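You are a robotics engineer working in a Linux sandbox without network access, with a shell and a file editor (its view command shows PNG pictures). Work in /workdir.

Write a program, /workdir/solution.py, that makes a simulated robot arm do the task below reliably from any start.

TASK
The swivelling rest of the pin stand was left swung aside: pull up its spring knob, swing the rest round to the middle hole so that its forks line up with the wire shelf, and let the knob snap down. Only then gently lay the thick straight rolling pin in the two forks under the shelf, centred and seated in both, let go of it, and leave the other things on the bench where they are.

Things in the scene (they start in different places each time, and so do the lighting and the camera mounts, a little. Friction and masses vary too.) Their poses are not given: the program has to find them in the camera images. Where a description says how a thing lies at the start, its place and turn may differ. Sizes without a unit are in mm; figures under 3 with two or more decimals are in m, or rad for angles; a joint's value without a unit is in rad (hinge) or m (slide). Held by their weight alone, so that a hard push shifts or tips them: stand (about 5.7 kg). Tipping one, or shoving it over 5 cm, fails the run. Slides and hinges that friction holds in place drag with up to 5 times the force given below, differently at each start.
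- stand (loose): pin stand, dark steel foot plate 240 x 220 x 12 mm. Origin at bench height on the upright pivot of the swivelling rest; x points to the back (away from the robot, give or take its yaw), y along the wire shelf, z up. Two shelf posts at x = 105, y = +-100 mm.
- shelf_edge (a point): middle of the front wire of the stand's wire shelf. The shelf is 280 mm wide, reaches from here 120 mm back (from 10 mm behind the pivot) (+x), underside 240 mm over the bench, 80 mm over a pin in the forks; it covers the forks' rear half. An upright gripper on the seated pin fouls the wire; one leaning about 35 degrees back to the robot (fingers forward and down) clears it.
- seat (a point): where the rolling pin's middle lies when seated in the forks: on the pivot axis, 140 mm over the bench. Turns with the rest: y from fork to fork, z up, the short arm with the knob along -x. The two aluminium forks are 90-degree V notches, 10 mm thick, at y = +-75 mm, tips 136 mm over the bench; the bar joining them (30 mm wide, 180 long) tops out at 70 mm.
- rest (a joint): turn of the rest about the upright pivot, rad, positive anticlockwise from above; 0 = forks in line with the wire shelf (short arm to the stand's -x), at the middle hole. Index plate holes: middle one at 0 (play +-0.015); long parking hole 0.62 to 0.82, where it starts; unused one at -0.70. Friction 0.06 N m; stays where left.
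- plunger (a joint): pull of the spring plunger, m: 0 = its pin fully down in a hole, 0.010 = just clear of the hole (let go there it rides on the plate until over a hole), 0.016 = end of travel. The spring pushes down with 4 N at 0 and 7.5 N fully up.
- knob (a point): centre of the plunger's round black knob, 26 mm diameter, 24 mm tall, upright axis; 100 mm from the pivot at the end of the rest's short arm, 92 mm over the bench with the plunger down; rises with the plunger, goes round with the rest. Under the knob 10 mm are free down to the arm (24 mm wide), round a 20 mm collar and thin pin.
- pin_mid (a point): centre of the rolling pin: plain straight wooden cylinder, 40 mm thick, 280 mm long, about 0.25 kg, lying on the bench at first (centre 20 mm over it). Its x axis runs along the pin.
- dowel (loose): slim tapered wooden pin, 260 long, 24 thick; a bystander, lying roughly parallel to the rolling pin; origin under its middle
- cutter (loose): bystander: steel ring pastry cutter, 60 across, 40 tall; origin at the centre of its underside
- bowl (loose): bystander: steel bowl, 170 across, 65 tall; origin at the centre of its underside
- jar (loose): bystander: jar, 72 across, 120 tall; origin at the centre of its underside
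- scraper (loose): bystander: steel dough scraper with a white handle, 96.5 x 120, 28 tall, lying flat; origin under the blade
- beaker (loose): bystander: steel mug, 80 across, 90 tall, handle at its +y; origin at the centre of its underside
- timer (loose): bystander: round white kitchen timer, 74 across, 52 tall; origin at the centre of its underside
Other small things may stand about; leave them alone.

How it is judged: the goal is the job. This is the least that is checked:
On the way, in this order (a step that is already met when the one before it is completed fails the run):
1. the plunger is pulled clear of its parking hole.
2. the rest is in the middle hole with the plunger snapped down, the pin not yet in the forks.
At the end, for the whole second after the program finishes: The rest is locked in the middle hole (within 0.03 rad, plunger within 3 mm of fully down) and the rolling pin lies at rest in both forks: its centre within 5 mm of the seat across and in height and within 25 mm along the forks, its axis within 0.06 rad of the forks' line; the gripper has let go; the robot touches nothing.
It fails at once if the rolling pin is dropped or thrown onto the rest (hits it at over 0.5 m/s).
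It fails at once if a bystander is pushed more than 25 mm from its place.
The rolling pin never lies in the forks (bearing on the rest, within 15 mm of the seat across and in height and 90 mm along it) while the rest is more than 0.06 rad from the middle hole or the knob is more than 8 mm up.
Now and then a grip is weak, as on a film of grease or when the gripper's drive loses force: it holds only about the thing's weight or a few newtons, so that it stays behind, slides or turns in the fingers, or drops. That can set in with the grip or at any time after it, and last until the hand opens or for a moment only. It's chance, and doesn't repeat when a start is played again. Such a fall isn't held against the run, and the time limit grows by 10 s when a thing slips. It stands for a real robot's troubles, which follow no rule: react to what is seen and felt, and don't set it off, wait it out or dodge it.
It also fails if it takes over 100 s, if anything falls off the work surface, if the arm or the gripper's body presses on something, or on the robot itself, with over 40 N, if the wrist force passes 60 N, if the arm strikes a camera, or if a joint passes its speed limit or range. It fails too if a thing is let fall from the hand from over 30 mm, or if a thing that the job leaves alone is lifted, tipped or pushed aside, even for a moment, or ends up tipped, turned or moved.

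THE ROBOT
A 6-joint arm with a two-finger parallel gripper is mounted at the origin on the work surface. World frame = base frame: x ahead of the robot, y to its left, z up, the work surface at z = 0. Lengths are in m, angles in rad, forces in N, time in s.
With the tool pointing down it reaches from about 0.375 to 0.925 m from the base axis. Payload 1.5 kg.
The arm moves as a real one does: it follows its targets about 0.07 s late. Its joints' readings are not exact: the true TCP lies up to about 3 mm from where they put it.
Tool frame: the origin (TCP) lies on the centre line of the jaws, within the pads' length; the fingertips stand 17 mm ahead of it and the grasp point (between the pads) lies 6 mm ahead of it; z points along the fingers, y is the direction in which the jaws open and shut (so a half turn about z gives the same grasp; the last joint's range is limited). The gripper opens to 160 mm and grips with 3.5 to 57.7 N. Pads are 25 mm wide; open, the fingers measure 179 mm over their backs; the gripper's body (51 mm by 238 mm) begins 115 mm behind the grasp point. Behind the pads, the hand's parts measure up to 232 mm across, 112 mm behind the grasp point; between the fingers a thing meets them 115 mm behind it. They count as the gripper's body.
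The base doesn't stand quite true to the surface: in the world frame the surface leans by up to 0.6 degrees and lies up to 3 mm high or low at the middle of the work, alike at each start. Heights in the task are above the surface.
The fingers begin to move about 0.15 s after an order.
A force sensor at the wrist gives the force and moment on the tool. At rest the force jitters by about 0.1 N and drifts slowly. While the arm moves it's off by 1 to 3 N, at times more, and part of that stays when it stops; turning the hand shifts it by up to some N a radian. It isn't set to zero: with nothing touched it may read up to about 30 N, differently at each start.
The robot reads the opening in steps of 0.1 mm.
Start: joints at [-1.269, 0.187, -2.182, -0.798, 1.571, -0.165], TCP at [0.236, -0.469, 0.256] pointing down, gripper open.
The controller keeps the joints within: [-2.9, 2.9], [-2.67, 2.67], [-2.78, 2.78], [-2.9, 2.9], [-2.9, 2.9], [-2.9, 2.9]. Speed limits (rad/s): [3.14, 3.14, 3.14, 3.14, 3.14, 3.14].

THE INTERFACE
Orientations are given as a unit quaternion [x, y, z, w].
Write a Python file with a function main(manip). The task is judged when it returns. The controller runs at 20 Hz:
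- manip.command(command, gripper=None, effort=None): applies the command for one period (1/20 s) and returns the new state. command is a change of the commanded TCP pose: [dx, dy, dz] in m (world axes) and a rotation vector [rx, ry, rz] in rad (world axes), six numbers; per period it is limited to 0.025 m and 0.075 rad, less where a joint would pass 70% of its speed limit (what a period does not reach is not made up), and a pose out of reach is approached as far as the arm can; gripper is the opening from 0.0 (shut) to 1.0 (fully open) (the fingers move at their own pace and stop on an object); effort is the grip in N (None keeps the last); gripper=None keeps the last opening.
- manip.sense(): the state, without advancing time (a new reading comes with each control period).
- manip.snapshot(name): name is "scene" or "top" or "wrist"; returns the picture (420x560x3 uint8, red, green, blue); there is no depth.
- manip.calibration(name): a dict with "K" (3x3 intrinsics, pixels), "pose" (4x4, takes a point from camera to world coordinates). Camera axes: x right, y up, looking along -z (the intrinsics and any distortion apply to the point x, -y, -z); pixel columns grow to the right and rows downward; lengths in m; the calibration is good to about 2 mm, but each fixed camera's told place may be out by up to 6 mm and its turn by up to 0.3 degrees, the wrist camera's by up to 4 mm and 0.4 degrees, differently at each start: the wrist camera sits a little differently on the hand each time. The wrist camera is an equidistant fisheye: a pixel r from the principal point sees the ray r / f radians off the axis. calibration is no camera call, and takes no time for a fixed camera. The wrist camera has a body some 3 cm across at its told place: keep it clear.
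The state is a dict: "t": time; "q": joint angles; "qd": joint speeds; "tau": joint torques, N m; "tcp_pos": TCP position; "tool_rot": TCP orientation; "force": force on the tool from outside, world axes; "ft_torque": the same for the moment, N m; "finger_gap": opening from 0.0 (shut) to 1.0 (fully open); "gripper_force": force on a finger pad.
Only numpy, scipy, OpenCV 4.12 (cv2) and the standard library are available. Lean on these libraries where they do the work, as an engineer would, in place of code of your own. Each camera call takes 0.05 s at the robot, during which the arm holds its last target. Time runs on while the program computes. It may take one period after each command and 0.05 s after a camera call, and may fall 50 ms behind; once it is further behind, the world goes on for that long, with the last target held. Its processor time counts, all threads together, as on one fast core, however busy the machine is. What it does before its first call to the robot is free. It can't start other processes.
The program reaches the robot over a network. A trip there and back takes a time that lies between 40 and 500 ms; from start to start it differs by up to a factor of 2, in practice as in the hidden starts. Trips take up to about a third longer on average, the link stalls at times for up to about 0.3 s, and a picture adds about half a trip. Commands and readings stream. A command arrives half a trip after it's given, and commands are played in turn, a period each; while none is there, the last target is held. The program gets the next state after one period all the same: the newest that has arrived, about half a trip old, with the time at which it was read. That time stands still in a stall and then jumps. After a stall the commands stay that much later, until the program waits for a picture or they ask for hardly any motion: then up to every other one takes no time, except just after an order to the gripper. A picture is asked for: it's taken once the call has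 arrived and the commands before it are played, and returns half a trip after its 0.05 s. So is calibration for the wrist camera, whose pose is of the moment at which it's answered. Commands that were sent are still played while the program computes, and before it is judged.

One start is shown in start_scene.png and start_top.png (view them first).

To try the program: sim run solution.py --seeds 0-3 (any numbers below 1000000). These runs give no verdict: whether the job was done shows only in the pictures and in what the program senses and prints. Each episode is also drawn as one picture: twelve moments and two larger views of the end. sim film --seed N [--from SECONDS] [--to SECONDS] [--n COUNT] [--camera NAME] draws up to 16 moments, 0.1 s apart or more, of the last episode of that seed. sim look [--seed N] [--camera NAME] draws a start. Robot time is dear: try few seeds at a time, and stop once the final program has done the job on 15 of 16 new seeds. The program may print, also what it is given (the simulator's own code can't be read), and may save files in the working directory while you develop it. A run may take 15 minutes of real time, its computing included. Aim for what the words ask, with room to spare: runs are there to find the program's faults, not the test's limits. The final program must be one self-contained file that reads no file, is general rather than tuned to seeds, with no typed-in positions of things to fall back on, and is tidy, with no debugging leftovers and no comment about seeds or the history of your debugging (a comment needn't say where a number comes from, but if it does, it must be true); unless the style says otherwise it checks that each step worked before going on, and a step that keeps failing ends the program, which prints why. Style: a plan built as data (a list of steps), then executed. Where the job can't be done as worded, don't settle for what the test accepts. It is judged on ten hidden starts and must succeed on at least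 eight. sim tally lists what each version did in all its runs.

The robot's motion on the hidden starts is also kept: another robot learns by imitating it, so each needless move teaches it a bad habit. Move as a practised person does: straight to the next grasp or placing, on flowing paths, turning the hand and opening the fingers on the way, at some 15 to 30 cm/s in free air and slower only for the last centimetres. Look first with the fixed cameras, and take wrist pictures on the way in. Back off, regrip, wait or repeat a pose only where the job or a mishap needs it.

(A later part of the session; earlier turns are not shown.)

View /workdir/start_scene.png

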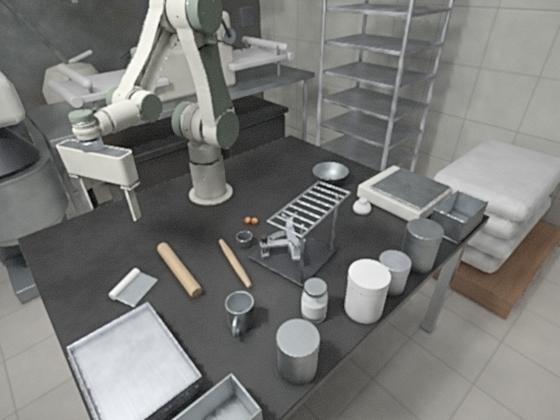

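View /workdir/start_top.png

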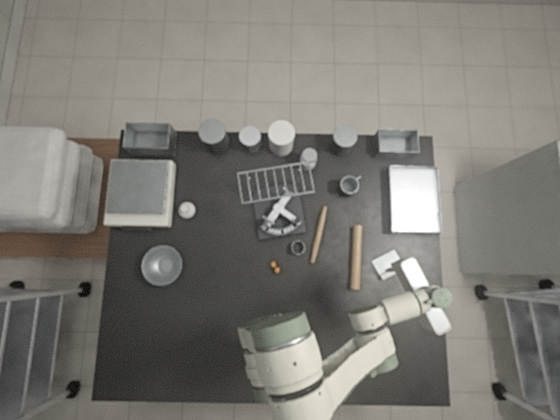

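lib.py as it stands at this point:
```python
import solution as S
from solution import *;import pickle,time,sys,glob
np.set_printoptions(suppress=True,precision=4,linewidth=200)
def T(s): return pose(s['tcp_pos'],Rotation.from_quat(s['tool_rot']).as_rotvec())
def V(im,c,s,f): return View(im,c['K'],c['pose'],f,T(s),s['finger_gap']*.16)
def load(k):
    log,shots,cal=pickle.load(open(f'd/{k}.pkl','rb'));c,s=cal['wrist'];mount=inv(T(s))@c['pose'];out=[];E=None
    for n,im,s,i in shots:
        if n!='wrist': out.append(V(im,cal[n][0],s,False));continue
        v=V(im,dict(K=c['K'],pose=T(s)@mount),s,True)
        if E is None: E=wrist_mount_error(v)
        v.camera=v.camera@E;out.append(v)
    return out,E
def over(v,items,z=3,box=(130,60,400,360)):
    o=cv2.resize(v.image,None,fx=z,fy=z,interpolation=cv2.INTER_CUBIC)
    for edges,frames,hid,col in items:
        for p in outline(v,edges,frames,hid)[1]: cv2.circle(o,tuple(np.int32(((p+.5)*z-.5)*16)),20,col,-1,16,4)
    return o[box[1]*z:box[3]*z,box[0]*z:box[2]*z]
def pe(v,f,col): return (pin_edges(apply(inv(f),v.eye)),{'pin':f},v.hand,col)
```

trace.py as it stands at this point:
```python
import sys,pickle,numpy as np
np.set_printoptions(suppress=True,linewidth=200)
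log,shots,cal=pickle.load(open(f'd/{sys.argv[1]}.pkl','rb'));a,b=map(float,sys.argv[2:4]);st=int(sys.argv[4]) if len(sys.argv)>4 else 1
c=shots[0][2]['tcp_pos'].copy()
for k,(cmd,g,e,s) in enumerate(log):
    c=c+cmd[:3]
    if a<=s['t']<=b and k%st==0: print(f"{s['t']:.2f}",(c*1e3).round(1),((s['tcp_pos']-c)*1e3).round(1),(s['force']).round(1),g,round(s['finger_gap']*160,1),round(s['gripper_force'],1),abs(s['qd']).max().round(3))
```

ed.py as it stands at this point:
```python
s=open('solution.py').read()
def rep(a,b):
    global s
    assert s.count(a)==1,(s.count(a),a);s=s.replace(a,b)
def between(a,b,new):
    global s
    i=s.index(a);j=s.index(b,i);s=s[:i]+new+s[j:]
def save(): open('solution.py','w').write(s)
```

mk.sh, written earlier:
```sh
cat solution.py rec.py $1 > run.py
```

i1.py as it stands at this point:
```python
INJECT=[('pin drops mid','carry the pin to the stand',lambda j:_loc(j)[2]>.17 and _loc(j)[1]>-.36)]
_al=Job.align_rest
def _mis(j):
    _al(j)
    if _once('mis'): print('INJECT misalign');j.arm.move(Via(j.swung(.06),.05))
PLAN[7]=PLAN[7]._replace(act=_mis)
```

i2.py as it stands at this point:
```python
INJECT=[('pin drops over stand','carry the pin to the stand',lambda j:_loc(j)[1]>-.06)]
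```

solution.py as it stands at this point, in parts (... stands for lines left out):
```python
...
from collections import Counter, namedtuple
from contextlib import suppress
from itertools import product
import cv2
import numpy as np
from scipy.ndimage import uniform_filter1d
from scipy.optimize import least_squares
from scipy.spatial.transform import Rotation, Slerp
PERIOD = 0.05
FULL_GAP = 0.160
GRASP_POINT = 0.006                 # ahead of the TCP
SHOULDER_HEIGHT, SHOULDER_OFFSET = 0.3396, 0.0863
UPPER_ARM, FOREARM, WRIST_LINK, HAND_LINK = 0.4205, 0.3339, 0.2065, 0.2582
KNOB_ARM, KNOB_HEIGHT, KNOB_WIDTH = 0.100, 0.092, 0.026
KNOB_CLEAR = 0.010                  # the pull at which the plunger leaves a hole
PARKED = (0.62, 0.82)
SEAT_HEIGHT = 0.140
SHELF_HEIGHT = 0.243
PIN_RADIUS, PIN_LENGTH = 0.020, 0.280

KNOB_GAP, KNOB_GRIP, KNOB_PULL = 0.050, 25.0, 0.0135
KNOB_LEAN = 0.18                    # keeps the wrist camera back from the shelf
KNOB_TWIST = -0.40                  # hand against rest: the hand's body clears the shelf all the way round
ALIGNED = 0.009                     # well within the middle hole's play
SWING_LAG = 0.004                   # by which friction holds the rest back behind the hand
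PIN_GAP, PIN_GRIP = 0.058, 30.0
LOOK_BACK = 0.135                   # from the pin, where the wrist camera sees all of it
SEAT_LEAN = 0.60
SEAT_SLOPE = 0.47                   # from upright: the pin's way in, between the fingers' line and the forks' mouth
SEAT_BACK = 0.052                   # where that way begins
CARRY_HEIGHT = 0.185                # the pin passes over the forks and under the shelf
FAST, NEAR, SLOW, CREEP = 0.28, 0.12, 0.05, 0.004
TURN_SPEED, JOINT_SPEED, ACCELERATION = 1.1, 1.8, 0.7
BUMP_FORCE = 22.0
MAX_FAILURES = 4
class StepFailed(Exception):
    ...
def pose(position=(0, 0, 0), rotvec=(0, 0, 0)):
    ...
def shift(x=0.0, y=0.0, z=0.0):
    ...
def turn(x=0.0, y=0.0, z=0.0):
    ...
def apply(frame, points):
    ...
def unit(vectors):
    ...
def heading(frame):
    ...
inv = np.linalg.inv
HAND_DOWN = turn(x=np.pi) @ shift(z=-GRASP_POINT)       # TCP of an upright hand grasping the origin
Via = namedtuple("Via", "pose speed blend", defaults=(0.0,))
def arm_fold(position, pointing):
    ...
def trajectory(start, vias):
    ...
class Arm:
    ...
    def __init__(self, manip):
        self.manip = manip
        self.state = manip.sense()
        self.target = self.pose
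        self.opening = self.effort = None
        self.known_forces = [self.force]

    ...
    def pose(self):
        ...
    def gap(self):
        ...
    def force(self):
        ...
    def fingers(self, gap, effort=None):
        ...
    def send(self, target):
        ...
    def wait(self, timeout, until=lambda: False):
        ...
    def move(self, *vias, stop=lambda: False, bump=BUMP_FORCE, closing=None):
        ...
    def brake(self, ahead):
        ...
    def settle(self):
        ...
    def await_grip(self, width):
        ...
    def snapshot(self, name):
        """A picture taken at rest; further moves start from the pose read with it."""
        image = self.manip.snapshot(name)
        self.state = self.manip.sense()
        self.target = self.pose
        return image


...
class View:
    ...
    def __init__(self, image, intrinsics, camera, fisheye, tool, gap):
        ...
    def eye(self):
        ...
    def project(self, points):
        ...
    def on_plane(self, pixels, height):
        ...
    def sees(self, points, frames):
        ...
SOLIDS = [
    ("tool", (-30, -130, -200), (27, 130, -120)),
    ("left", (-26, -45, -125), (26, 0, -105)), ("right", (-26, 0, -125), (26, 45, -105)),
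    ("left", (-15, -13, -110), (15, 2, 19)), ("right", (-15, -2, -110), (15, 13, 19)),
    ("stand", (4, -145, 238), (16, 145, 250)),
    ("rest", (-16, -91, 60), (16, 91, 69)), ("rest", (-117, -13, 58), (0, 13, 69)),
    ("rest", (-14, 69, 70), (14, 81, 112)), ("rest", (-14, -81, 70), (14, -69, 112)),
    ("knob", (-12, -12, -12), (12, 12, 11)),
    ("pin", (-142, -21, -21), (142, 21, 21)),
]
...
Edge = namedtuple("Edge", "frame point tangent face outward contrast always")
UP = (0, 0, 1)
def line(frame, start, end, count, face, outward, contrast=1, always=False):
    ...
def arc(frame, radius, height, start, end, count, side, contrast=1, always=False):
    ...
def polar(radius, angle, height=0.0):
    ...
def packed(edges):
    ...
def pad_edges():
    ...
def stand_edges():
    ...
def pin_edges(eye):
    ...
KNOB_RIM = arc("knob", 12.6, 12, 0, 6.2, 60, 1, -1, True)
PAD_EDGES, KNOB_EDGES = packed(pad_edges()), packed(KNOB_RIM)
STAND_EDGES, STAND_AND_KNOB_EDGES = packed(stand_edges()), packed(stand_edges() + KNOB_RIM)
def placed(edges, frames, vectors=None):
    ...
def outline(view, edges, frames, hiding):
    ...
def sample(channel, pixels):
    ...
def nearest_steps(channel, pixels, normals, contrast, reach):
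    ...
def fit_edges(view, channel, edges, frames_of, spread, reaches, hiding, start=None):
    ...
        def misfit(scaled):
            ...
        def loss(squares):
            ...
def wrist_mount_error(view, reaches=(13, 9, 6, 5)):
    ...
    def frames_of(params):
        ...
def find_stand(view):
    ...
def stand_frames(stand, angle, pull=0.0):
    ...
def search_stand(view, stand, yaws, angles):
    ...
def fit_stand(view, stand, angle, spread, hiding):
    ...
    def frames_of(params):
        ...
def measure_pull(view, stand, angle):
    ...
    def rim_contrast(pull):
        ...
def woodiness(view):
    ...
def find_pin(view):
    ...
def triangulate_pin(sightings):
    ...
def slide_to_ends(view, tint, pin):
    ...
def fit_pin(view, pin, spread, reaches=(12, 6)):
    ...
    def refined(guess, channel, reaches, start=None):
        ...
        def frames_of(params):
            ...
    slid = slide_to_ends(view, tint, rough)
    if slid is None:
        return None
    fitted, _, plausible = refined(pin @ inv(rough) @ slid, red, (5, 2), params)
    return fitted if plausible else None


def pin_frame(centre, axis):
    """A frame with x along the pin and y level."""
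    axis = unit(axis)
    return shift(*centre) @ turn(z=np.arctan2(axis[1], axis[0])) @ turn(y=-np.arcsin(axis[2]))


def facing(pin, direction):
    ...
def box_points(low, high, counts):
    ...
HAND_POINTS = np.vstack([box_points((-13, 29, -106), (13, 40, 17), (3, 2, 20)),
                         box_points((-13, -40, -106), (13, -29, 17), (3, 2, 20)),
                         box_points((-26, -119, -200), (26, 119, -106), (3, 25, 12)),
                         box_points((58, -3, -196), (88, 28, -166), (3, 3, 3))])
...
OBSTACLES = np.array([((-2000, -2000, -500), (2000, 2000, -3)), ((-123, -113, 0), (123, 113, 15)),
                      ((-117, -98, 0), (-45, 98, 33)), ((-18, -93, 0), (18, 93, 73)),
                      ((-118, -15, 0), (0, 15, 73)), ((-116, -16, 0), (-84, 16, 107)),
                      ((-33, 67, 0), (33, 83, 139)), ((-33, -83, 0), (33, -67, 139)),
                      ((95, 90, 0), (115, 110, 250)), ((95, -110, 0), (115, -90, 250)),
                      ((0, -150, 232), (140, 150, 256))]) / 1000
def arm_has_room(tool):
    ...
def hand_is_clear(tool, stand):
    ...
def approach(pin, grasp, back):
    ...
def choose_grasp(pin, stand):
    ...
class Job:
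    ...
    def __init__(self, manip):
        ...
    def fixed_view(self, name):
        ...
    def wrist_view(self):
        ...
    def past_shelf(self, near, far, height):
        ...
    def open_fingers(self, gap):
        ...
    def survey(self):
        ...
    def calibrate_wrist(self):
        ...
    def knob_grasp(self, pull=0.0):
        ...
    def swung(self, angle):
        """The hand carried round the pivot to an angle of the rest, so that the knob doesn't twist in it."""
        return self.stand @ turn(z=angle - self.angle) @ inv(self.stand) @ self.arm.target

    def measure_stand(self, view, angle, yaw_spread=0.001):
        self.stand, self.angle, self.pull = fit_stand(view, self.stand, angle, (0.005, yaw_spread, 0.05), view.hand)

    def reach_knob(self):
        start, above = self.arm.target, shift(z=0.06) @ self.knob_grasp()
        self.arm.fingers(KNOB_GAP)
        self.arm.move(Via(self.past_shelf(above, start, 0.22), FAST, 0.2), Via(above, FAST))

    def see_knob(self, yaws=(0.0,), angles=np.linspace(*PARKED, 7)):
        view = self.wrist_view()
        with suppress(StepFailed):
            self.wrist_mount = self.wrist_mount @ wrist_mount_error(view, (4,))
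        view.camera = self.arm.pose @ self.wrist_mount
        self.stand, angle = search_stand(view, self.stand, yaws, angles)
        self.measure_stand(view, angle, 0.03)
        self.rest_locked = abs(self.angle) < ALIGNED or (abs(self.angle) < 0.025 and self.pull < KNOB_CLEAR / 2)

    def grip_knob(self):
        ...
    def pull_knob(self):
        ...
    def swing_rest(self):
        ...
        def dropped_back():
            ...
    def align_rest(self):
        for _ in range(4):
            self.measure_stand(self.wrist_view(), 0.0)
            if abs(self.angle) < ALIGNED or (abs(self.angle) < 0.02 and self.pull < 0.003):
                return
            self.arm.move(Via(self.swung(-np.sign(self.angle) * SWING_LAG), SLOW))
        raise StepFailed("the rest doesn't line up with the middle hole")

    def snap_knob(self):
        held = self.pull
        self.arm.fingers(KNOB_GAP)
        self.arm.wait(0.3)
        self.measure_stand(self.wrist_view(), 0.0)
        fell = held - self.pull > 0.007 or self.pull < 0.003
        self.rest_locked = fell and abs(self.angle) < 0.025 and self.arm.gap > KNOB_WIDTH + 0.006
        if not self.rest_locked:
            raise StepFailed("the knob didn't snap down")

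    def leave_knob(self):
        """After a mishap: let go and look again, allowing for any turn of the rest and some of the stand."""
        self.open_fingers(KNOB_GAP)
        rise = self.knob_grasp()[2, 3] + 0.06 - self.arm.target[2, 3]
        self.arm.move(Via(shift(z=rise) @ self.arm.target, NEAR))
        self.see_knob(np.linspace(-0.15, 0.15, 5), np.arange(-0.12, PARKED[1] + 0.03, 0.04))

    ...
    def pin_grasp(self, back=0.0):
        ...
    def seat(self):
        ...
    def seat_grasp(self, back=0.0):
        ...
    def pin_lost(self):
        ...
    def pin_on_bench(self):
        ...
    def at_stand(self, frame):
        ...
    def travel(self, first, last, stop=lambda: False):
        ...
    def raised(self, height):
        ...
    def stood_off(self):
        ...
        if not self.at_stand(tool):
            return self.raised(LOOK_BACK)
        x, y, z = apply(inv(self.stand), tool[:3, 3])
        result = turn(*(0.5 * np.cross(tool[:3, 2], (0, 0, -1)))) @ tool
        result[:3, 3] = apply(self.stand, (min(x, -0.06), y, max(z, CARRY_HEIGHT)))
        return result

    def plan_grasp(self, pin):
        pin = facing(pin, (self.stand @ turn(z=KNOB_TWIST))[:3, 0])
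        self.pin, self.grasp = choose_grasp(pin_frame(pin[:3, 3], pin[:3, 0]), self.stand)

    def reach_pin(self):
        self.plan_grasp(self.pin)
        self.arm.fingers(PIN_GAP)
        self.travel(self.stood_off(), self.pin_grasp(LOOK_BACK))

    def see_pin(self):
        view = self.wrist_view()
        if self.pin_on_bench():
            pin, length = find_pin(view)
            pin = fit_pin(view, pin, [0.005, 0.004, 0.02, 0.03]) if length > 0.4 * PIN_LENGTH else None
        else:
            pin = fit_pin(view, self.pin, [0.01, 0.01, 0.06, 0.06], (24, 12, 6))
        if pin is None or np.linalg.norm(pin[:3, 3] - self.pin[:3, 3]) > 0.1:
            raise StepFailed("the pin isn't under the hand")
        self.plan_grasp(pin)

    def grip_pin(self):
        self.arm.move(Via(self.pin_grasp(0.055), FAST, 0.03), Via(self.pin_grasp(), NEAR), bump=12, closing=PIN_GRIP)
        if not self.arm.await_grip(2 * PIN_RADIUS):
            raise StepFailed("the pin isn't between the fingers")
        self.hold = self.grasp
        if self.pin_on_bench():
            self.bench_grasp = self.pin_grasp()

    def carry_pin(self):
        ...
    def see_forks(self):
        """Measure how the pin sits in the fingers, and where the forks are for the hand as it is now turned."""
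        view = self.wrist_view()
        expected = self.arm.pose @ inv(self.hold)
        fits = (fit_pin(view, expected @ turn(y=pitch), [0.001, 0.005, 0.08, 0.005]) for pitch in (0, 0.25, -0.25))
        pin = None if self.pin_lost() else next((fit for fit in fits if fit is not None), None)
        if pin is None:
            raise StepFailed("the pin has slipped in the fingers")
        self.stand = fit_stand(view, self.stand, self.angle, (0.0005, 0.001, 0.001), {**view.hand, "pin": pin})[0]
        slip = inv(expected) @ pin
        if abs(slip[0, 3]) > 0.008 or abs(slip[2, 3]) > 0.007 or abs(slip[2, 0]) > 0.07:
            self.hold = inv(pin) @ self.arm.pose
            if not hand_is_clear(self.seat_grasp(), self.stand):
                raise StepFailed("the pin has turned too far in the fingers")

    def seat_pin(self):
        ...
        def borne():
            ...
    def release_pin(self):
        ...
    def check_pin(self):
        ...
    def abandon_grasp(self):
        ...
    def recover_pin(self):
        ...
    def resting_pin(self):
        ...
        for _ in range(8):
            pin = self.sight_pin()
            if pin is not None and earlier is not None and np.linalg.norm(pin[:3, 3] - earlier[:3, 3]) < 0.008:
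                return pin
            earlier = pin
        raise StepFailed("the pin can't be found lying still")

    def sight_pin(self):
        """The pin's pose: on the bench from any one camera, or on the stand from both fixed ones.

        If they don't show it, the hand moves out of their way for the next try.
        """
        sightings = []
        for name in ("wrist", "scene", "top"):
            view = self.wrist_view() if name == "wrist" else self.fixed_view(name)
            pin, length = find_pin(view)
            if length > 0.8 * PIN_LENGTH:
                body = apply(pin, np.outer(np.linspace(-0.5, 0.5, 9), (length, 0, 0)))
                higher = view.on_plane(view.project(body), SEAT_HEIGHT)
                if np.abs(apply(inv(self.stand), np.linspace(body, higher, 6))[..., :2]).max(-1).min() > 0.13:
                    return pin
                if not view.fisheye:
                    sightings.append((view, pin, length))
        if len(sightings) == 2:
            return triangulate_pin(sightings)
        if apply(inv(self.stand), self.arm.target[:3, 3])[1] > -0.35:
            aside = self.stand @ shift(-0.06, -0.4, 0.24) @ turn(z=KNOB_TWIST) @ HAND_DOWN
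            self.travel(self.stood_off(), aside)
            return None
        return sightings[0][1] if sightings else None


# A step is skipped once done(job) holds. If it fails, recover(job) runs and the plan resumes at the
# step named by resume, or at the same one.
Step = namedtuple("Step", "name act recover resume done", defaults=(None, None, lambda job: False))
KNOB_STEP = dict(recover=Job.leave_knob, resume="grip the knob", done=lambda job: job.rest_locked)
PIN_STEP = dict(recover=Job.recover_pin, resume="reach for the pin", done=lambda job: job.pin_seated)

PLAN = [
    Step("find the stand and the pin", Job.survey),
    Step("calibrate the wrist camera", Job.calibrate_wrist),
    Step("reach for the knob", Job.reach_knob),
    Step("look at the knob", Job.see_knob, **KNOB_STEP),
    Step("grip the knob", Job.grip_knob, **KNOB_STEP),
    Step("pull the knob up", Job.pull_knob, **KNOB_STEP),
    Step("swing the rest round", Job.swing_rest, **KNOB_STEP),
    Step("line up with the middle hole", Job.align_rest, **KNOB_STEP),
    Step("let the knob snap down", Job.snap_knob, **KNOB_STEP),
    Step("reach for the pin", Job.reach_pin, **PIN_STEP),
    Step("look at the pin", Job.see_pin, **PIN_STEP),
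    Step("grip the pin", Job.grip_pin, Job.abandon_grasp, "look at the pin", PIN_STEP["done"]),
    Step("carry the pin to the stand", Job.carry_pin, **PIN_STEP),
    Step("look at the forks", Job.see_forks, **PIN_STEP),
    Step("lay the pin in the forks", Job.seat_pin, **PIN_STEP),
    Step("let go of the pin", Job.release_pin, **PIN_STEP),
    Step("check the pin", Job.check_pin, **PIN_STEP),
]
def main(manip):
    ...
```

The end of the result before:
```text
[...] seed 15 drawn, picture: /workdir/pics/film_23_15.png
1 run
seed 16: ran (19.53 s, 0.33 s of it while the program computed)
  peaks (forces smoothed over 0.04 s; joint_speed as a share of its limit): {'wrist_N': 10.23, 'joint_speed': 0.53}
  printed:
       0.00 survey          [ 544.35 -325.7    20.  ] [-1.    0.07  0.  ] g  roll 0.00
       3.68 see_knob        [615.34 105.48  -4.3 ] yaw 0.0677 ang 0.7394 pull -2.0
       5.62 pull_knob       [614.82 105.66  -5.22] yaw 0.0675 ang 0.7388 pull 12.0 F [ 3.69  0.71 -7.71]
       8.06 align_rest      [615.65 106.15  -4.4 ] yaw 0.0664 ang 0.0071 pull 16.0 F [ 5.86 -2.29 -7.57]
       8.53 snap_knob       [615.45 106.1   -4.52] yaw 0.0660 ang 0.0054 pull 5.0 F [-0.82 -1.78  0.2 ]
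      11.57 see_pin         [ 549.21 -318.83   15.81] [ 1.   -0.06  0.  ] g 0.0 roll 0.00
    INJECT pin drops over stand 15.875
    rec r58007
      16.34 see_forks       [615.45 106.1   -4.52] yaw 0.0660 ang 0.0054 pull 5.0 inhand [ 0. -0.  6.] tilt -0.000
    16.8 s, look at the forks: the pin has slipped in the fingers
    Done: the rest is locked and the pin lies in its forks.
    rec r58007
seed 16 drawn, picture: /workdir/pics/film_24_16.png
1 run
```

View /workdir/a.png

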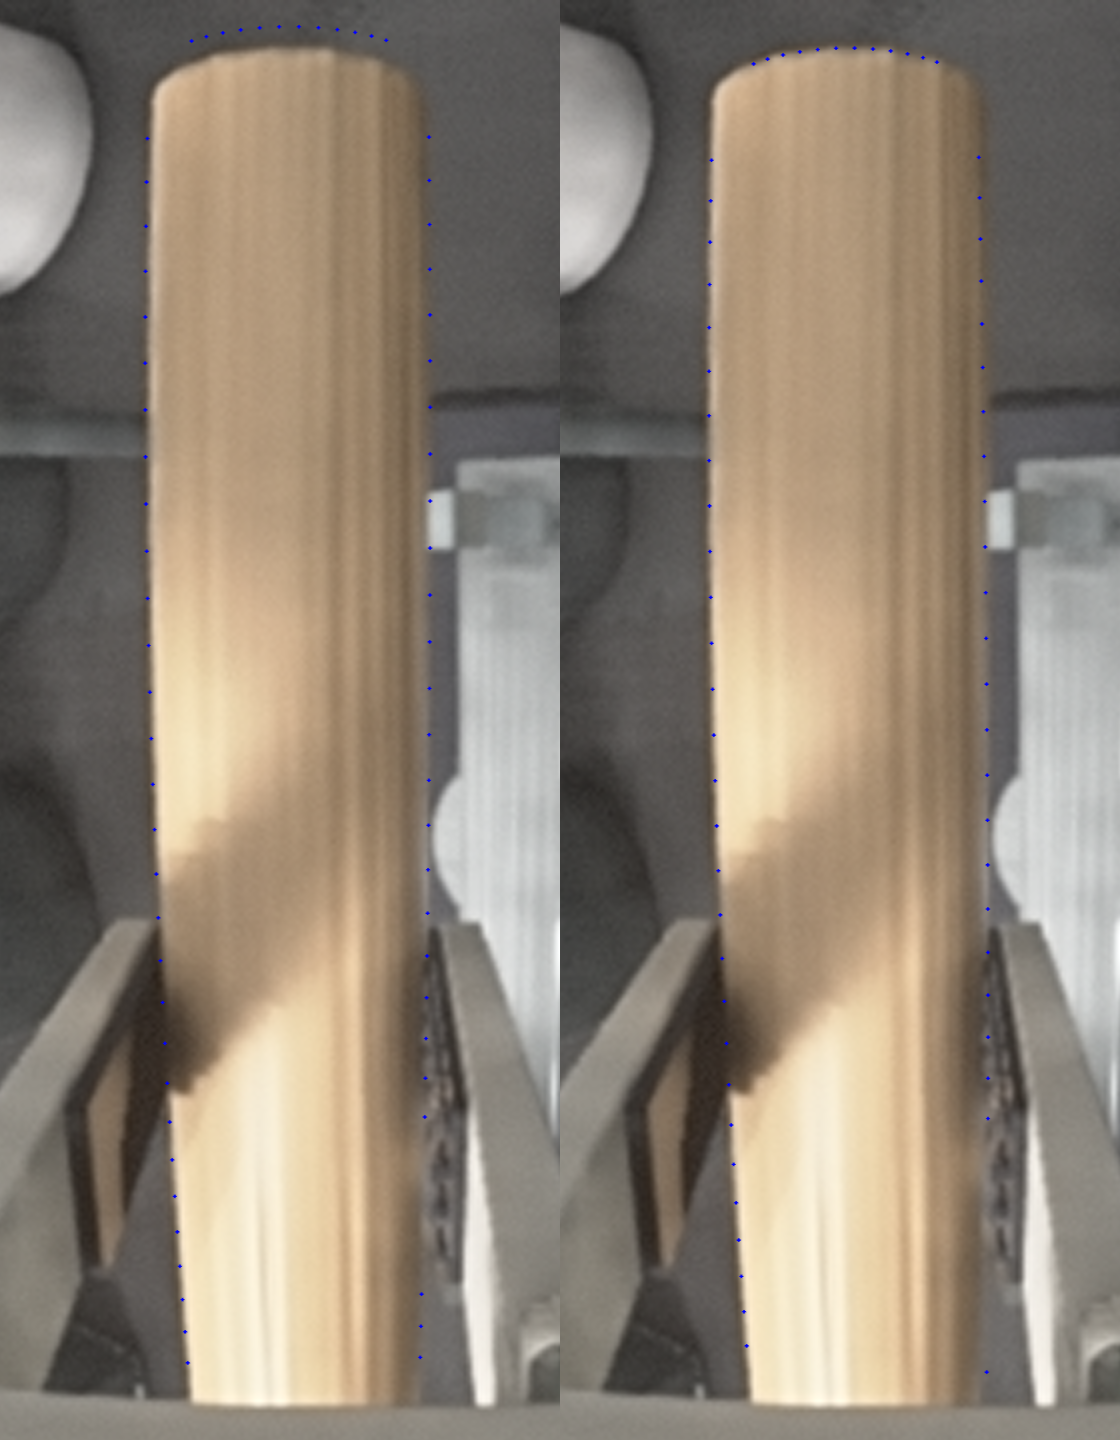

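```bash
cd /workdir; python3 - <<'E'
from lib import *
vs,E=load('r88030');log,shots,cal=pickle.load(open('d/r88030.pkl','rb'));print([(i,s[0],round(s[2]['t'],1)) for i,s in enumerate(shots)])
st=find_stand(vs[0]);st,a=search_stand(vs[2],st,[0],np.linspace(.62,.82,7));st,a,p=fit_stand(vs[2],st,a,(.005,.03,.05),vs[2].hand);o=[]
for v in vs[4:7]:
    for a0 in(0.05,.025,0):
        s2,a,p=fit_stand(v,st,a0,(.005,.001,.05),v.hand);print(a0,a,p,apply(inv(s2),v.hand['tool'][:3,3]))
    fr=stand_frames(s2,a,p);o.append(over(v,[(STAND_AND_KNOB_EDGES,fr,{**fr,**v.hand},(255,0,0))],2,(50,0,400,310)))
r=np.hstack([cv2.resize(v.image,(700,525)) for v in vs[8:11]]);r2=np.hstack([cv2.resize(v.image,(700,525)) for v in vs[-6:-3]]);r3=np.hstack([cv2.resize(v.image,(700,525)) for v in vs[-3:]])
cv2.imwrite('a.png',np.vstack([np.hstack(o),r,r2,r3])[...,::-1])
E
python3 trace.py r88030 9 10.6 2;python3 trace.py r88030 27.5 30.2 2
```

View /workdir/a.png

```text
[(0, 'top', 0.3), (1, 'wrist', 1.1), (2, 'wrist', 4.8), (3, 'wrist', 7.4), (4, 'wrist', 9.4), (5, 'wrist', 10.5), (6, 'wrist', 11.7), (7, 'wrist', 15.2), (8, 'wrist', 21.2), (9, 'wrist', 21.7), (10, 'scene', 22.0), (11, 'top', 22.5), (12, 'wrist', 22.9), (13, 'scene', 23.3), (14, 'top', 23.7), (15, 'wrist', 27.4), (16, 'wrist', 32.8), (17, 'wrist', 38.0), (18, 'wrist', 43.3)]
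0.05 0.003330352742889668 0.009000000000000001 [-0.0999  0.0002  0.1104]
0.025 0.0021508612640963112 0.01 [-0.1001  0.0001  0.1103]
0 0.0027133368192549107 0.01 [-0.1     0.0001  0.1103]
0.05 0.009457393998014908 0.006 [-0.1007 -0.0043  0.1113]
0.025 0.009387365027211903 0.006 [-0.1007 -0.0042  0.1113]
0 0.008945781553268268 0.006 [-0.1007 -0.0042  0.1113]
0.05 0.007541762138589217 0.003 [-0.0983 -0.0049  0.1598]
0.025 0.007144878351016674 0.002 [-0.0983 -0.0049  0.1598]
0 0.0078121875267571795 0.003 [-0.0984 -0.005   0.1598]
9.46 [505.1 313.7 101.4] [ 1.5 -5.3  4.1] [ 3.3 -3.  -1.6] 0.0 25.5 25.0 0.003
9.58 [505.  311.3 101.4] [ 1.6 -3.   4.1] [ 3.3 -3.1 -1.5] 0.0 25.5 25.0 0.004
9.68 [504.9 308.5 101.4] [ 1.7 -0.1  4.2] [ 3.2 -3.1 -1.7] 0.0 25.5 25.0 0.003
9.78 [504.9 308.1 101.4] [1.7 0.3 4.2] [ 3.3 -3.1 -1.7] 0.0 25.5 25.0 0.117
9.85 [504.9 308.1 101.4] [1.7 0.1 4.6] [ 3.1 -0.9 -1.2] 0.3125 25.5 25.0 0.293
9.97 [504.9 308.1 101.4] [ 1.5 -3.4  4.8] [ 3.8 -1.4 -1.7] 0.3125 25.5 25.0 0.217
10.05 [504.9 308.1 101.4] [ 1.5 -4.3  4.9] [ 3.6 -1.  -1.6] 0.3125 25.5 25.0 0.038
10.58 [504.9 308.1 101.7] [ 1.4 -4.7  4.7] [-4.  -2.2  6. ] 0.3125 49.9 0.0 0.005
27.54 [520.1 114.4 180.3] [-151.5  283.8    4.8] [-1.9 -4.3  6.4] 0.3625 58.0 0.0 0.005
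27.64 [524.3 105.3 177.9] [-155.7  293.     7.2] [-2.2 -4.4  6.2] 0.3625 58.0 0.0 0.004
27.69 [531.4  90.1 174. ] [-162.7  308.2   11.2] [-2.1 -4.2  6.3] 0.3625 58.0 0.0 0.003
27.82 [541.2  69.  168.5] [-172.8  329.    16.5] [-1.7 -4.   6.8] 0.3625 58.0 0.0 0.097
27.93 [552.5  44.5 162.3] [-186.4  351.1   21. ] [-2.5 -4.7  5.5] 0.3625 58.0 0.0 0.033
28.03 [564.   19.8 155.9] [-197.6  375.7   27.3] [-1.  -3.7  7.3] 0.3625 58.0 0.0 0.197
28.14 [575.5  -4.9 149.5] [-214.3  395.4   29.3] [-2.3 -3.7  6. ] 0.3625 58.0 0.0 0.342
28.24 [586.9 -29.6 143.1] [-232.1  412.2   29.5] [-2.2 -3.6  5.9] 0.3625 58.0 0.0 0.39
28.33 [598.4 -54.4 136.7] [-249.5  429.6   30.2] [-1.4 -4.4  6.3] 0.3625 58.0 0.0 0.406
28.43 [609.9 -79.1 130.4] [-267.2  447.1   30.7] [-1.4 -4.5  6.4] 0.3625 58.0 0.0 0.396
28.53 [ 621.4 -103.8  124. ] [-286.   463.6   30.3] [-1.8 -4.3  6.2] 0.3625 58.0 0.0 0.387
28.63 [ 632.9 -128.6  117.6] [-304.4  480.9   30.4] [-2.2 -3.8  6.2] 0.3625 58.0 0.0 0.383
28.73 [ 644.3 -153.2  111.3] [-322.3  498.9   31. ] [-2.3 -4.3  6.6] 0.3625 58.0 0.0 0.381
28.82 [ 654.4 -175.2  105.2] [-339.6  513.8   30.7] [-2.3 -4.   6.1] 0.3625 58.0 0.0 0.389
28.93 [ 660.9 -190.7   98. ] [-353.3  522.1   31.7] [-2.3 -4.8  6.1] 0.3625 58.0 0.0 0.398
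29.02 [ 663.6 -199.8   89. ] [-363.   524.4   34.9] [-2.3 -4.3  6.2] 0.3625 58.0 0.0 0.416
29.14 [ 664.1 -205.2   78.5] [-372.5  522.    38.1] [-2.5 -5.1  6.9] 0.3625 58.0 0.0 0.406
29.24 [ 663.3 -208.5   67. ] [-379.1  519.4   43.5] [-2.8 -5.4  6.3] 0.3625 58.0 0.0 0.399
29.33 [ 662.1 -211.    55.6] [-383.8  519.    48.6] [-2.9 -4.4  6.6] 0.3625 58.0 0.0 0.42
29.44 [ 661.3 -212.8   47.8] [-387.   517.7   47. ] [-2.1 -4.8  6.2] 0.3625 58.0 0.0 0.454
29.54 [ 661.  -213.3   45.6] [-388.2  515.1   38.6] [-2.2 -4.6  6.6] 0.0 58.0 0.0 0.485
29.64 [ 661.  -213.3   45.5] [-389.6  512.4   26.9] [-2.3 -5.   6.1] 0.0 58.0 0.0 0.491
29.73 [ 661.  -213.3   45.5] [-391.1  510.2   16.2] [-1.6 -5.1  6.7] 0.0 58.0 0.0 0.429
29.84 [ 661.  -213.3   45.5] [-393.1  507.5    6.4] [-2.  -5.   5.3] 0.0 58.0 0.0 0.195
29.94 [ 661.  -213.3   45.5] [-393.4  506.7    3.8] [-2.5 -4.7  5.7] 0.0 57.2 0.0 0.041
30.04 [ 661.  -213.3   45.5] [-392.7  507.3    4.3] [-1.9 -4.   6.6] 0.0 42.4 0.0 0.003
30.13 [ 661.  -213.3   45.5] [-393.   506.9    4.3] [-2.2 -4.4  6.6] 0.3625 24.4 0.0 0.006
```

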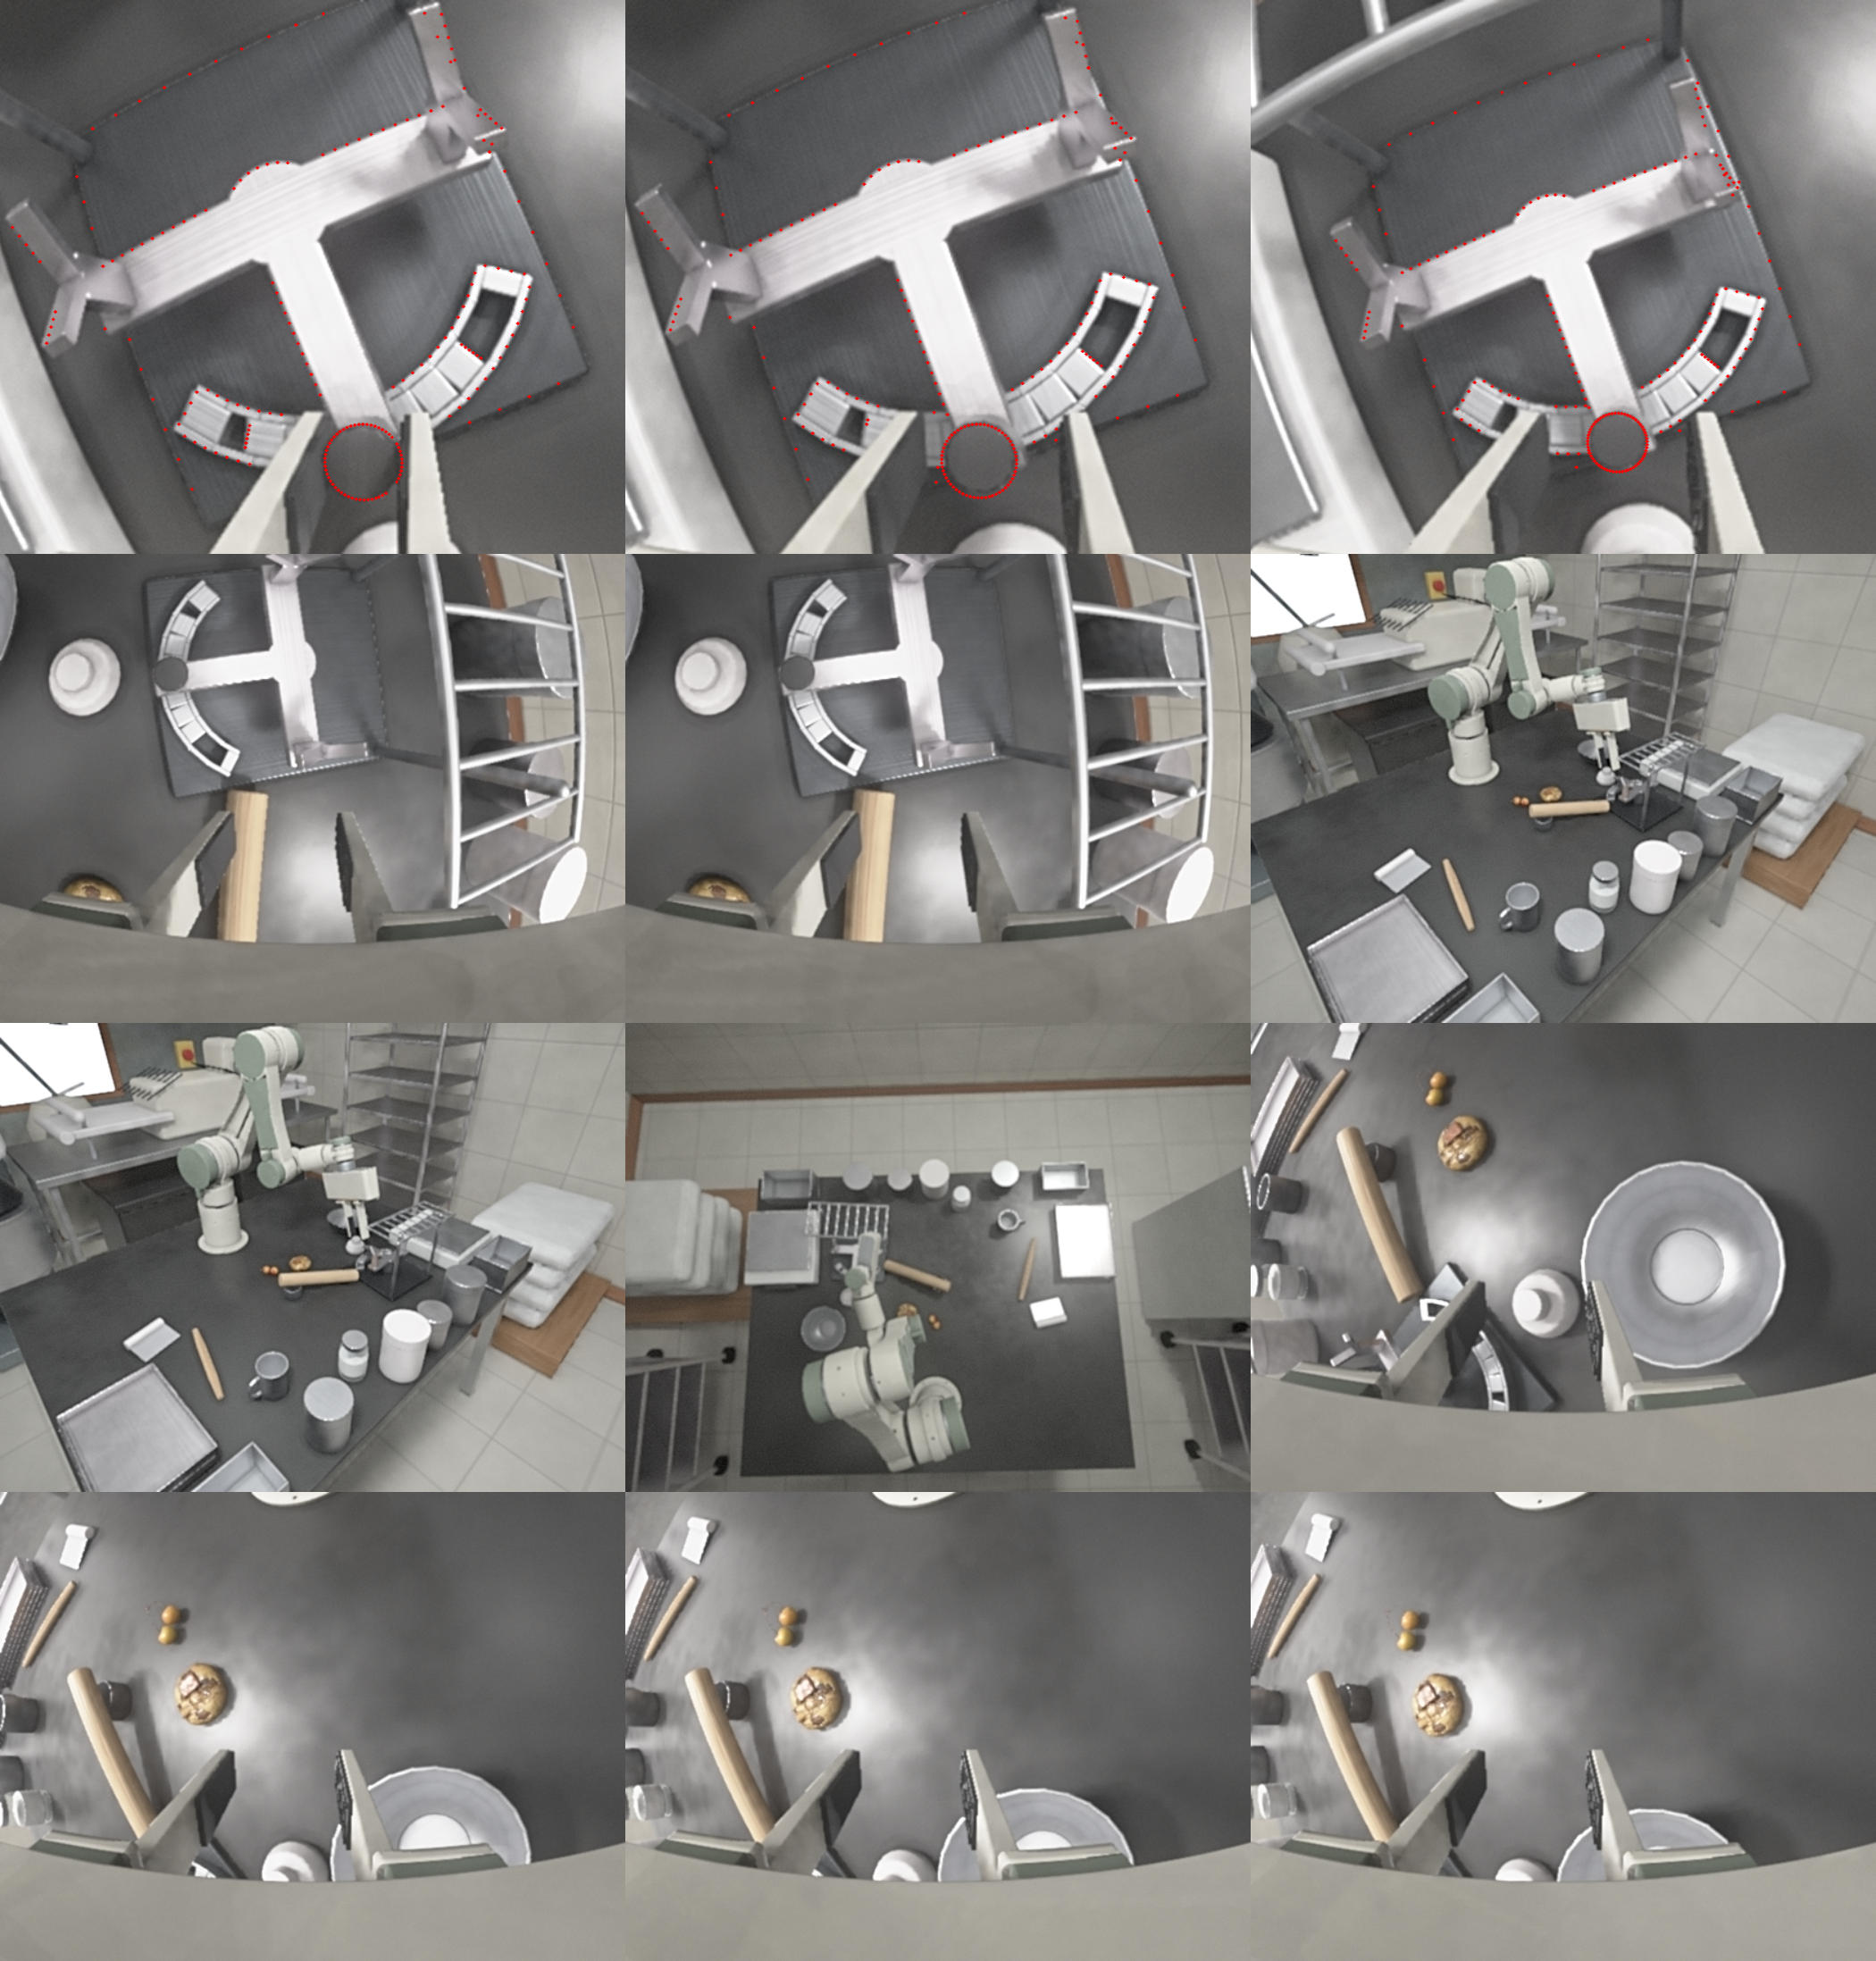

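```bash
cd /workdir; python3 - <<'E'
from ed import *
rep('''        self.target = self.pose
        return image''','''        sent, self.target = self.target, self.pose
        if np.abs(self.target - sent)[:3, 3].max() > 0.025 or np.abs(self.target - sent).max() > 0.15:
            raise StepFailed("the arm isn't where it was sent")
        return image''')
rep("ALIGNED = 0.009 ","ALIGNED = 0.010 ")
rep("        self.rest_locked = abs(self.angle) < ALIGNED or (abs(self.angle) < 0.025 and self.pull < KNOB_CLEAR / 2)\n","        self.judge_lock()\n")
rep("    def reach_knob",'''    def judge_lock(self):
        """With the knob let go: right over the hole it must be down; a little off, it must be seen to be."""
        self.rest_locked = abs(self.angle) < ALIGNED or (abs(self.angle) < 0.025 and self.pull < 0.6 * KNOB_CLEAR)

    def reach_knob''')
between("    def snap_knob","    def leave_knob",'''    def snap_knob(self):
        self.arm.fingers(KNOB_GAP)
        self.arm.wait(0.3)
        self.measure_stand(self.wrist_view(), 0.0)
        self.open_fingers(KNOB_GAP)
        self.judge_lock()
        if not self.rest_locked:
            raise StepFailed("the knob didn't snap down")

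''')
between("    def plan_grasp","    def grip_pin",'''    def plan_grasp(self, pin):
        self.pin, self.grasp = choose_grasp(pin_frame(pin[:3, 3], pin[:3, 0]), self.stand)

    def reach_pin(self):
        """Of the two ways round to take the pin, use the nearer, unless it winds the last joint up too far."""
        pin = facing(self.pin, self.arm.target[:3, 0])
        if unit(pin[:2, 0]) @ unit(pin[:2, 3]) < np.cos(2.3):
            pin = pin @ turn(z=np.pi)
        self.plan_grasp(pin)
        self.arm.fingers(PIN_GAP)
        self.travel(self.stood_off(), self.pin_grasp(LOOK_BACK))

    def see_pin(self):
        view = self.wrist_view()
        if self.pin_on_bench():
            pin = find_pin_below(view, 0.4)
        else:
            pin = fit_pin(view, self.pin, [0.01, 0.01, 0.06, 0.06], (24, 12, 6))
        if pin is None or np.linalg.norm(pin[:3, 3] - self.pin[:3, 3]) > 0.08:
            raise StepFailed("the pin isn't under the hand")
        self.plan_grasp(facing(pin, self.pin[:3, 0]))

''')
rep("def pin_frame(",'''def find_pin_below(view, share):
    """The pin's pose on the bench, from a wrist picture that shows at least a share of it; else None."""
    pin, length = find_pin(view)
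    return fit_pin(view, pin, [0.005, 0.004, 0.02, 0.03]) if length > share * PIN_LENGTH else None


def pin_frame(''')
rep("[0.001, 0.005, 0.08, 0.005]","[0.001, 0.005, 0.03, 0.002]")
rep("abs(slip[0, 3]) > 0.008 or abs(slip[2, 3]) > 0.007 or abs(slip[2, 0]) > 0.07","abs(slip[0, 3]) > 0.01 or abs(slip[2, 3]) > 0.007 or abs(slip[2, 0]) > 0.11")
between("    def sight_pin","# A step is skipped",'''    def sight_pin(self):
        """The pin's pose: from the wrist if it lies on the bench below, else from the fixed cameras.

        If they don't show it well enough, the hand moves out of their way for the next try.
        """
        pin = find_pin_below(self.wrist_view(), 0.9)
        if pin is not None:
            return pin
        sightings = [(view, *find_pin(view)) for view in map(self.fixed_view, ("top", "scene"))]
        sightings = [sighting for sighting in sightings if sighting[2] > 0.8 * PIN_LENGTH]
        if len(sightings) == 2:
            pin = triangulate_pin(sightings)
            return pin if pin[2, 3] > 2 * PIN_RADIUS or abs(pin[2, 0]) > 0.1 else sightings[0][1]
        if sightings and not self.at_stand(sightings[0][1]):
            return sightings[0][1]
        if apply(inv(self.stand), self.arm.target[:3, 3])[1] > -0.35:
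            self.travel(self.stood_off(), self.stand @ shift(-0.06, -0.4, 0.24) @ HAND_DOWN)
            return None
        return sightings[0][1] if sightings else None


''')
save()
E
cat > i1.py <<'E'
INJECT=[('pin drops mid','carry the pin to the stand',lambda j:_loc(j)[2]>.17 and _loc(j)[1]>-.36)]
_al=Job.align_rest
def _mis(j):
    _al(j)
    if _once('mis'): print('INJECT misalign');j.arm.move(Via(j.swung(.12),.05))
PLAN[7]=PLAN[7]._replace(act=_mis)
E
cat > i2.py <<'E'
INJECT=[('pin drops over stand','carry the pin to the stand',lambda j:_loc(j)[1]>-.15)]
E
cat inj.py i1.py > x.py; sh mk.sh x.py; sim run run.py --seeds 15,17; cat inj.py i2.py > x.py; sh mk.sh x.py; sim run run.py --seeds 18-19
```

```text
seed 15: ran (38.97 s, 1.53 s of it while the program computed)
  peaks (forces smoothed over 0.04 s; joint_speed as a share of its limit): {'wrist_N': 11.27, 'joint_speed': 0.56}
  printed:
       0.00 survey          [ 410.23 -211.84   20.  ] [-0.64 -0.77  0.  ] g  roll 0.00
       4.31 see_knob        [606.32 301.5   -5.99] yaw -0.0681 ang 0.7352 pull 2.0
       6.29 pull_knob       [606.21 301.16  -4.79] yaw -0.0688 ang 0.7358 pull 10.0 F [ 3.65 -0.33 -7.2 ]
    INJECT misalign
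    rec r88030
       9.82 snap_knob       [606.68 301.75  -5.17] yaw -0.0701 ang 0.1055 pull 5.0 F [0.88 0.9  0.34]
    10.6 s, let the knob snap down: the knob didn't snap down
      13.82 pull_knob       [606.18 302.33  -4.7 ] yaw -0.0723 ang 0.1197 pull 8.0 F [ 3.75  0.87 -7.48]
      15.49 snap_knob       [606.39 302.5   -5.64] yaw -0.0726 ang -0.0050 pull 1.0 F [ 0.02  0.05 -0.46]
      19.02 see_pin         [ 409.6  -213.07   15.45] [ 0.63  0.77 -0.01] g 0.0 roll 0.00
    INJECT pin drops mid 22.525
    rec r88030
    23.4 s, carry the pin to the stand: the pin slipped from the fingers
      29.28 see_pin         [497.84  59.79  42.15] [ 0.37  0.9  -0.21] g 0.0 roll 0.00
      33.42 see_forks       [606.98 299.36  -4.73] yaw -0.0724 ang -0.0050 pull 1.0 inhand [ 0. -0.  6.] tilt -0.000
      33.87 seat_pin        dz 0.6
      35.87 release_pin     press 8.0
      37.08 check_pin       [  2.21  -1.03 137.05] [-0.01  1.    0.01]
    Done: the rest is locked and the pin lies in its forks.
    rec r88030
seed 17: ran (37.29 s, 0.92 s of it while the program computed)
  peaks (forces smoothed over 0.04 s; joint_speed as a share of its limit): {'wrist_N': 9.58, 'joint_speed': 0.58}
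  printed:
       0.00 survey          [ 334.47 -394.59   20.  ] [-0.57 -0.82  0.  ] g  roll 0.00
       3.68 see_knob        [632.93 147.69  -4.97] yaw 0.0757 ang 0.6613 pull -1.0
       5.55 pull_knob       [632.79 147.65  -3.72] yaw 0.0751 ang 0.6577 pull 12.0 F [ 2.76  1.93 -7.28]
    INJECT misalign
    rec r33866
       8.56 snap_knob       [633.01 147.86  -4.65] yaw 0.0751 ang 0.1128 pull 8.0 F [0.19 1.31 0.45]
    9.2 s, let the knob snap down: the knob didn't snap down
      12.16 pull_knob       [633.19 147.59  -3.98] yaw 0.0761 ang 0.1140 pull 13.0 F [ 2.71  0.24 -7.36]
      13.71 snap_knob       [633.08 147.53  -4.45] yaw 0.0758 ang -0.0045 pull 1.0 F [-0.13  0.48  0.07]
      17.16 see_pin         [ 346.89 -399.43   17.75] [ 0.56  0.83 -0.  ] g 0.0 roll 0.00
    INJECT pin drops mid 20.6167
    rec r33866
    21.5 s, carry the pin to the stand: the pin slipped from the fingers
      26.38 see_pin         [ 531.38 -127.45   23.82] [ 0.25  0.97 -0.06] g 0.0 roll 0.00
      30.43 see_forks       [635.4  146.34  -3.67] yaw 0.0752 ang -0.0045 pull 1.0 inhand [ 0. -0.  6.] tilt -0.000
      30.94 seat_pin        dz -4.6
      34.30 release_pin     press 3.7
      35.45 check_pin       [  0.47   1.07 137.44] [ 0.01  1.   -0.01]
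    Done: the rest is locked and the pin lies in its forks.
    rec r33866
seed 15 drawn, picture: /workdir/pics/film_26_15.png
seed 17 drawn, picture: /workdir/pics/film_26_17.png
2 run
seed 18: ran (57.92 s, 1.05 s of it while the program computed)
  peaks (forces smoothed over 0.04 s; joint_speed as a share of its limit): {'wrist_N': 18.17, 'joint_speed': 0.58}
  printed:
       0.00 survey          [ 420.41 -277.33   20.  ] [-0.98  0.19  0.  ] g  roll 0.00
       3.84 see_knob        [611.77  97.1   -3.26] yaw -0.0548 ang 0.8119 pull -4.0
       6.08 pull_knob       [611.19  97.2   -3.88] yaw -0.0550 ang 0.8068 pull 10.0 F [ 3.66 -0.81 -7.68]
       8.65 align_rest      [612.1   97.88  -3.51] yaw -0.0557 ang 0.0034 pull 12.0 F [ 5.87 -0.95 -7.54]
       9.14 snap_knob       [611.88  97.24  -3.81] yaw -0.0558 ang 0.0044 pull -1.0 F [-0.47  0.78  0.01]
      12.15 see_pin         [ 421.78 -280.56   12.65] [ 0.98 -0.19  0.03] g 0.0 roll 0.00
    INJECT pin drops over stand 16.1167
    rec r99178
      17.01 see_forks       [611.88  97.24  -3.81] yaw -0.0558 ang 0.0044 pull -1.0 inhand [ 0. -0.  6.] tilt -0.000
    17.6 s, look at the forks: the pin has slipped in the fingers
      23.53 see_pin         [623.99 -82.43  21.15] [-0.14 -0.99 -0.04] g 0.0 roll 0.00
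    rec r99178
      27.76 see_forks       [611.88  97.24  -3.81] yaw -0.0558 ang 0.0044 pull -1.0 inhand [ 0. -0.  6.] tilt -0.000
    28.3 s, look at the forks: the stand can't be made out
      35.84 see_pin         [623.23 -79.59  31.25] [-0.14 -0.99 -0.02] g 0.0 roll 0.00
    rec r99178
      40.00 see_forks       [611.88  97.24  -3.81] yaw -0.0558 ang 0.0044 pull -1.0 inhand [ 0. -0.  6.] tilt -0.000
    40.5 s, look at the forks: the stand can't be made out
    rec r99178
      50.92 see_pin         [688.2  -93.58  17.86] [ 0.08  1.   -0.01] g 0.0 roll 0.30
    51.4 s, look at the pin: the pin lies where the hand can't get at it
    rec r99178
    52.6 s, reach for the pin: the pin lies where the hand can't get at it
    rec r99178
    53.9 s, reach for the pin: the pin lies where the hand can't get at it
    rec r99178
    55.1 s, reach for the pin: the pin lies where the hand can't get at it
    rec r99178
    56.4 s, reach for the pin: the pin lies where the hand can't get at it
    Giving up: 'reach for the pin' keeps failing.
    rec r99178
seed 19: ran (40.67 s, 1.02 s of it while the program computed)
  peaks (forces smoothed over 0.04 s; joint_speed as a share of its limit): {'wrist_N': 11.39, 'joint_speed': 0.55}
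  printed:
       0.00 survey          [ 418.74 -323.46   20.  ] [-0.91 -0.41  0.  ] g  roll 0.00
       4.15 see_knob        [536.1  282.6   -3.19] yaw -0.0672 ang 0.6842 pull 2.0
       6.17 pull_knob       [535.29 282.73  -3.82] yaw -0.0677 ang 0.6810 pull 15.0 F [ 3.81 -0.96 -7.55]
       8.38 align_rest      [536.17 283.03  -3.59] yaw -0.0683 ang 0.0094 pull 14.0 F [ 8.83 -1.32 -7.36]
    rec r07284
       8.78 snap_knob       [536.68 282.6   -3.18] yaw -0.0683 ang 0.0105 pull 6.0 F [ 0.29  0.76 -0.13]
    9.5 s, let the knob snap down: the knob didn't snap down
      14.10 see_pin         [ 413.51 -329.54   16.32] [ 0.91  0.41 -0.  ] g 0.0 roll 0.00
    INJECT pin drops over stand 18.6833
    rec r07284
      19.48 see_forks       [535.34 282.99  -5.88] yaw -0.0673 ang 0.0051 pull 5.0 inhand [ 0. -0.  6.] tilt -0.000
    20.0 s, look at the forks: the pin has slipped in the fingers
      28.79 see_pin         [402.19 258.6   28.9 ] [ 0.99 -0.1   0.07] g -0.025 roll 0.00
      33.28 see_forks       [538.26 282.69  -3.94] yaw -0.0683 ang 0.0051 pull 5.0 inhand [24.83 -1.69 -5.69] tilt -0.001
      33.72 seat_pin        dz -2.4
      37.58 release_pin     press 3.2
      38.78 check_pin       [  0.98   0.09 138.27] [ 0.02 -1.    0.  ]
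    Done: the rest is locked and the pin lies in its forks.
    rec r07284
seed 18 drawn, picture: /workdir/pics/film_28_18.png
seed 19 drawn, picture: /workdir/pics/film_28_19.png
2 run
```

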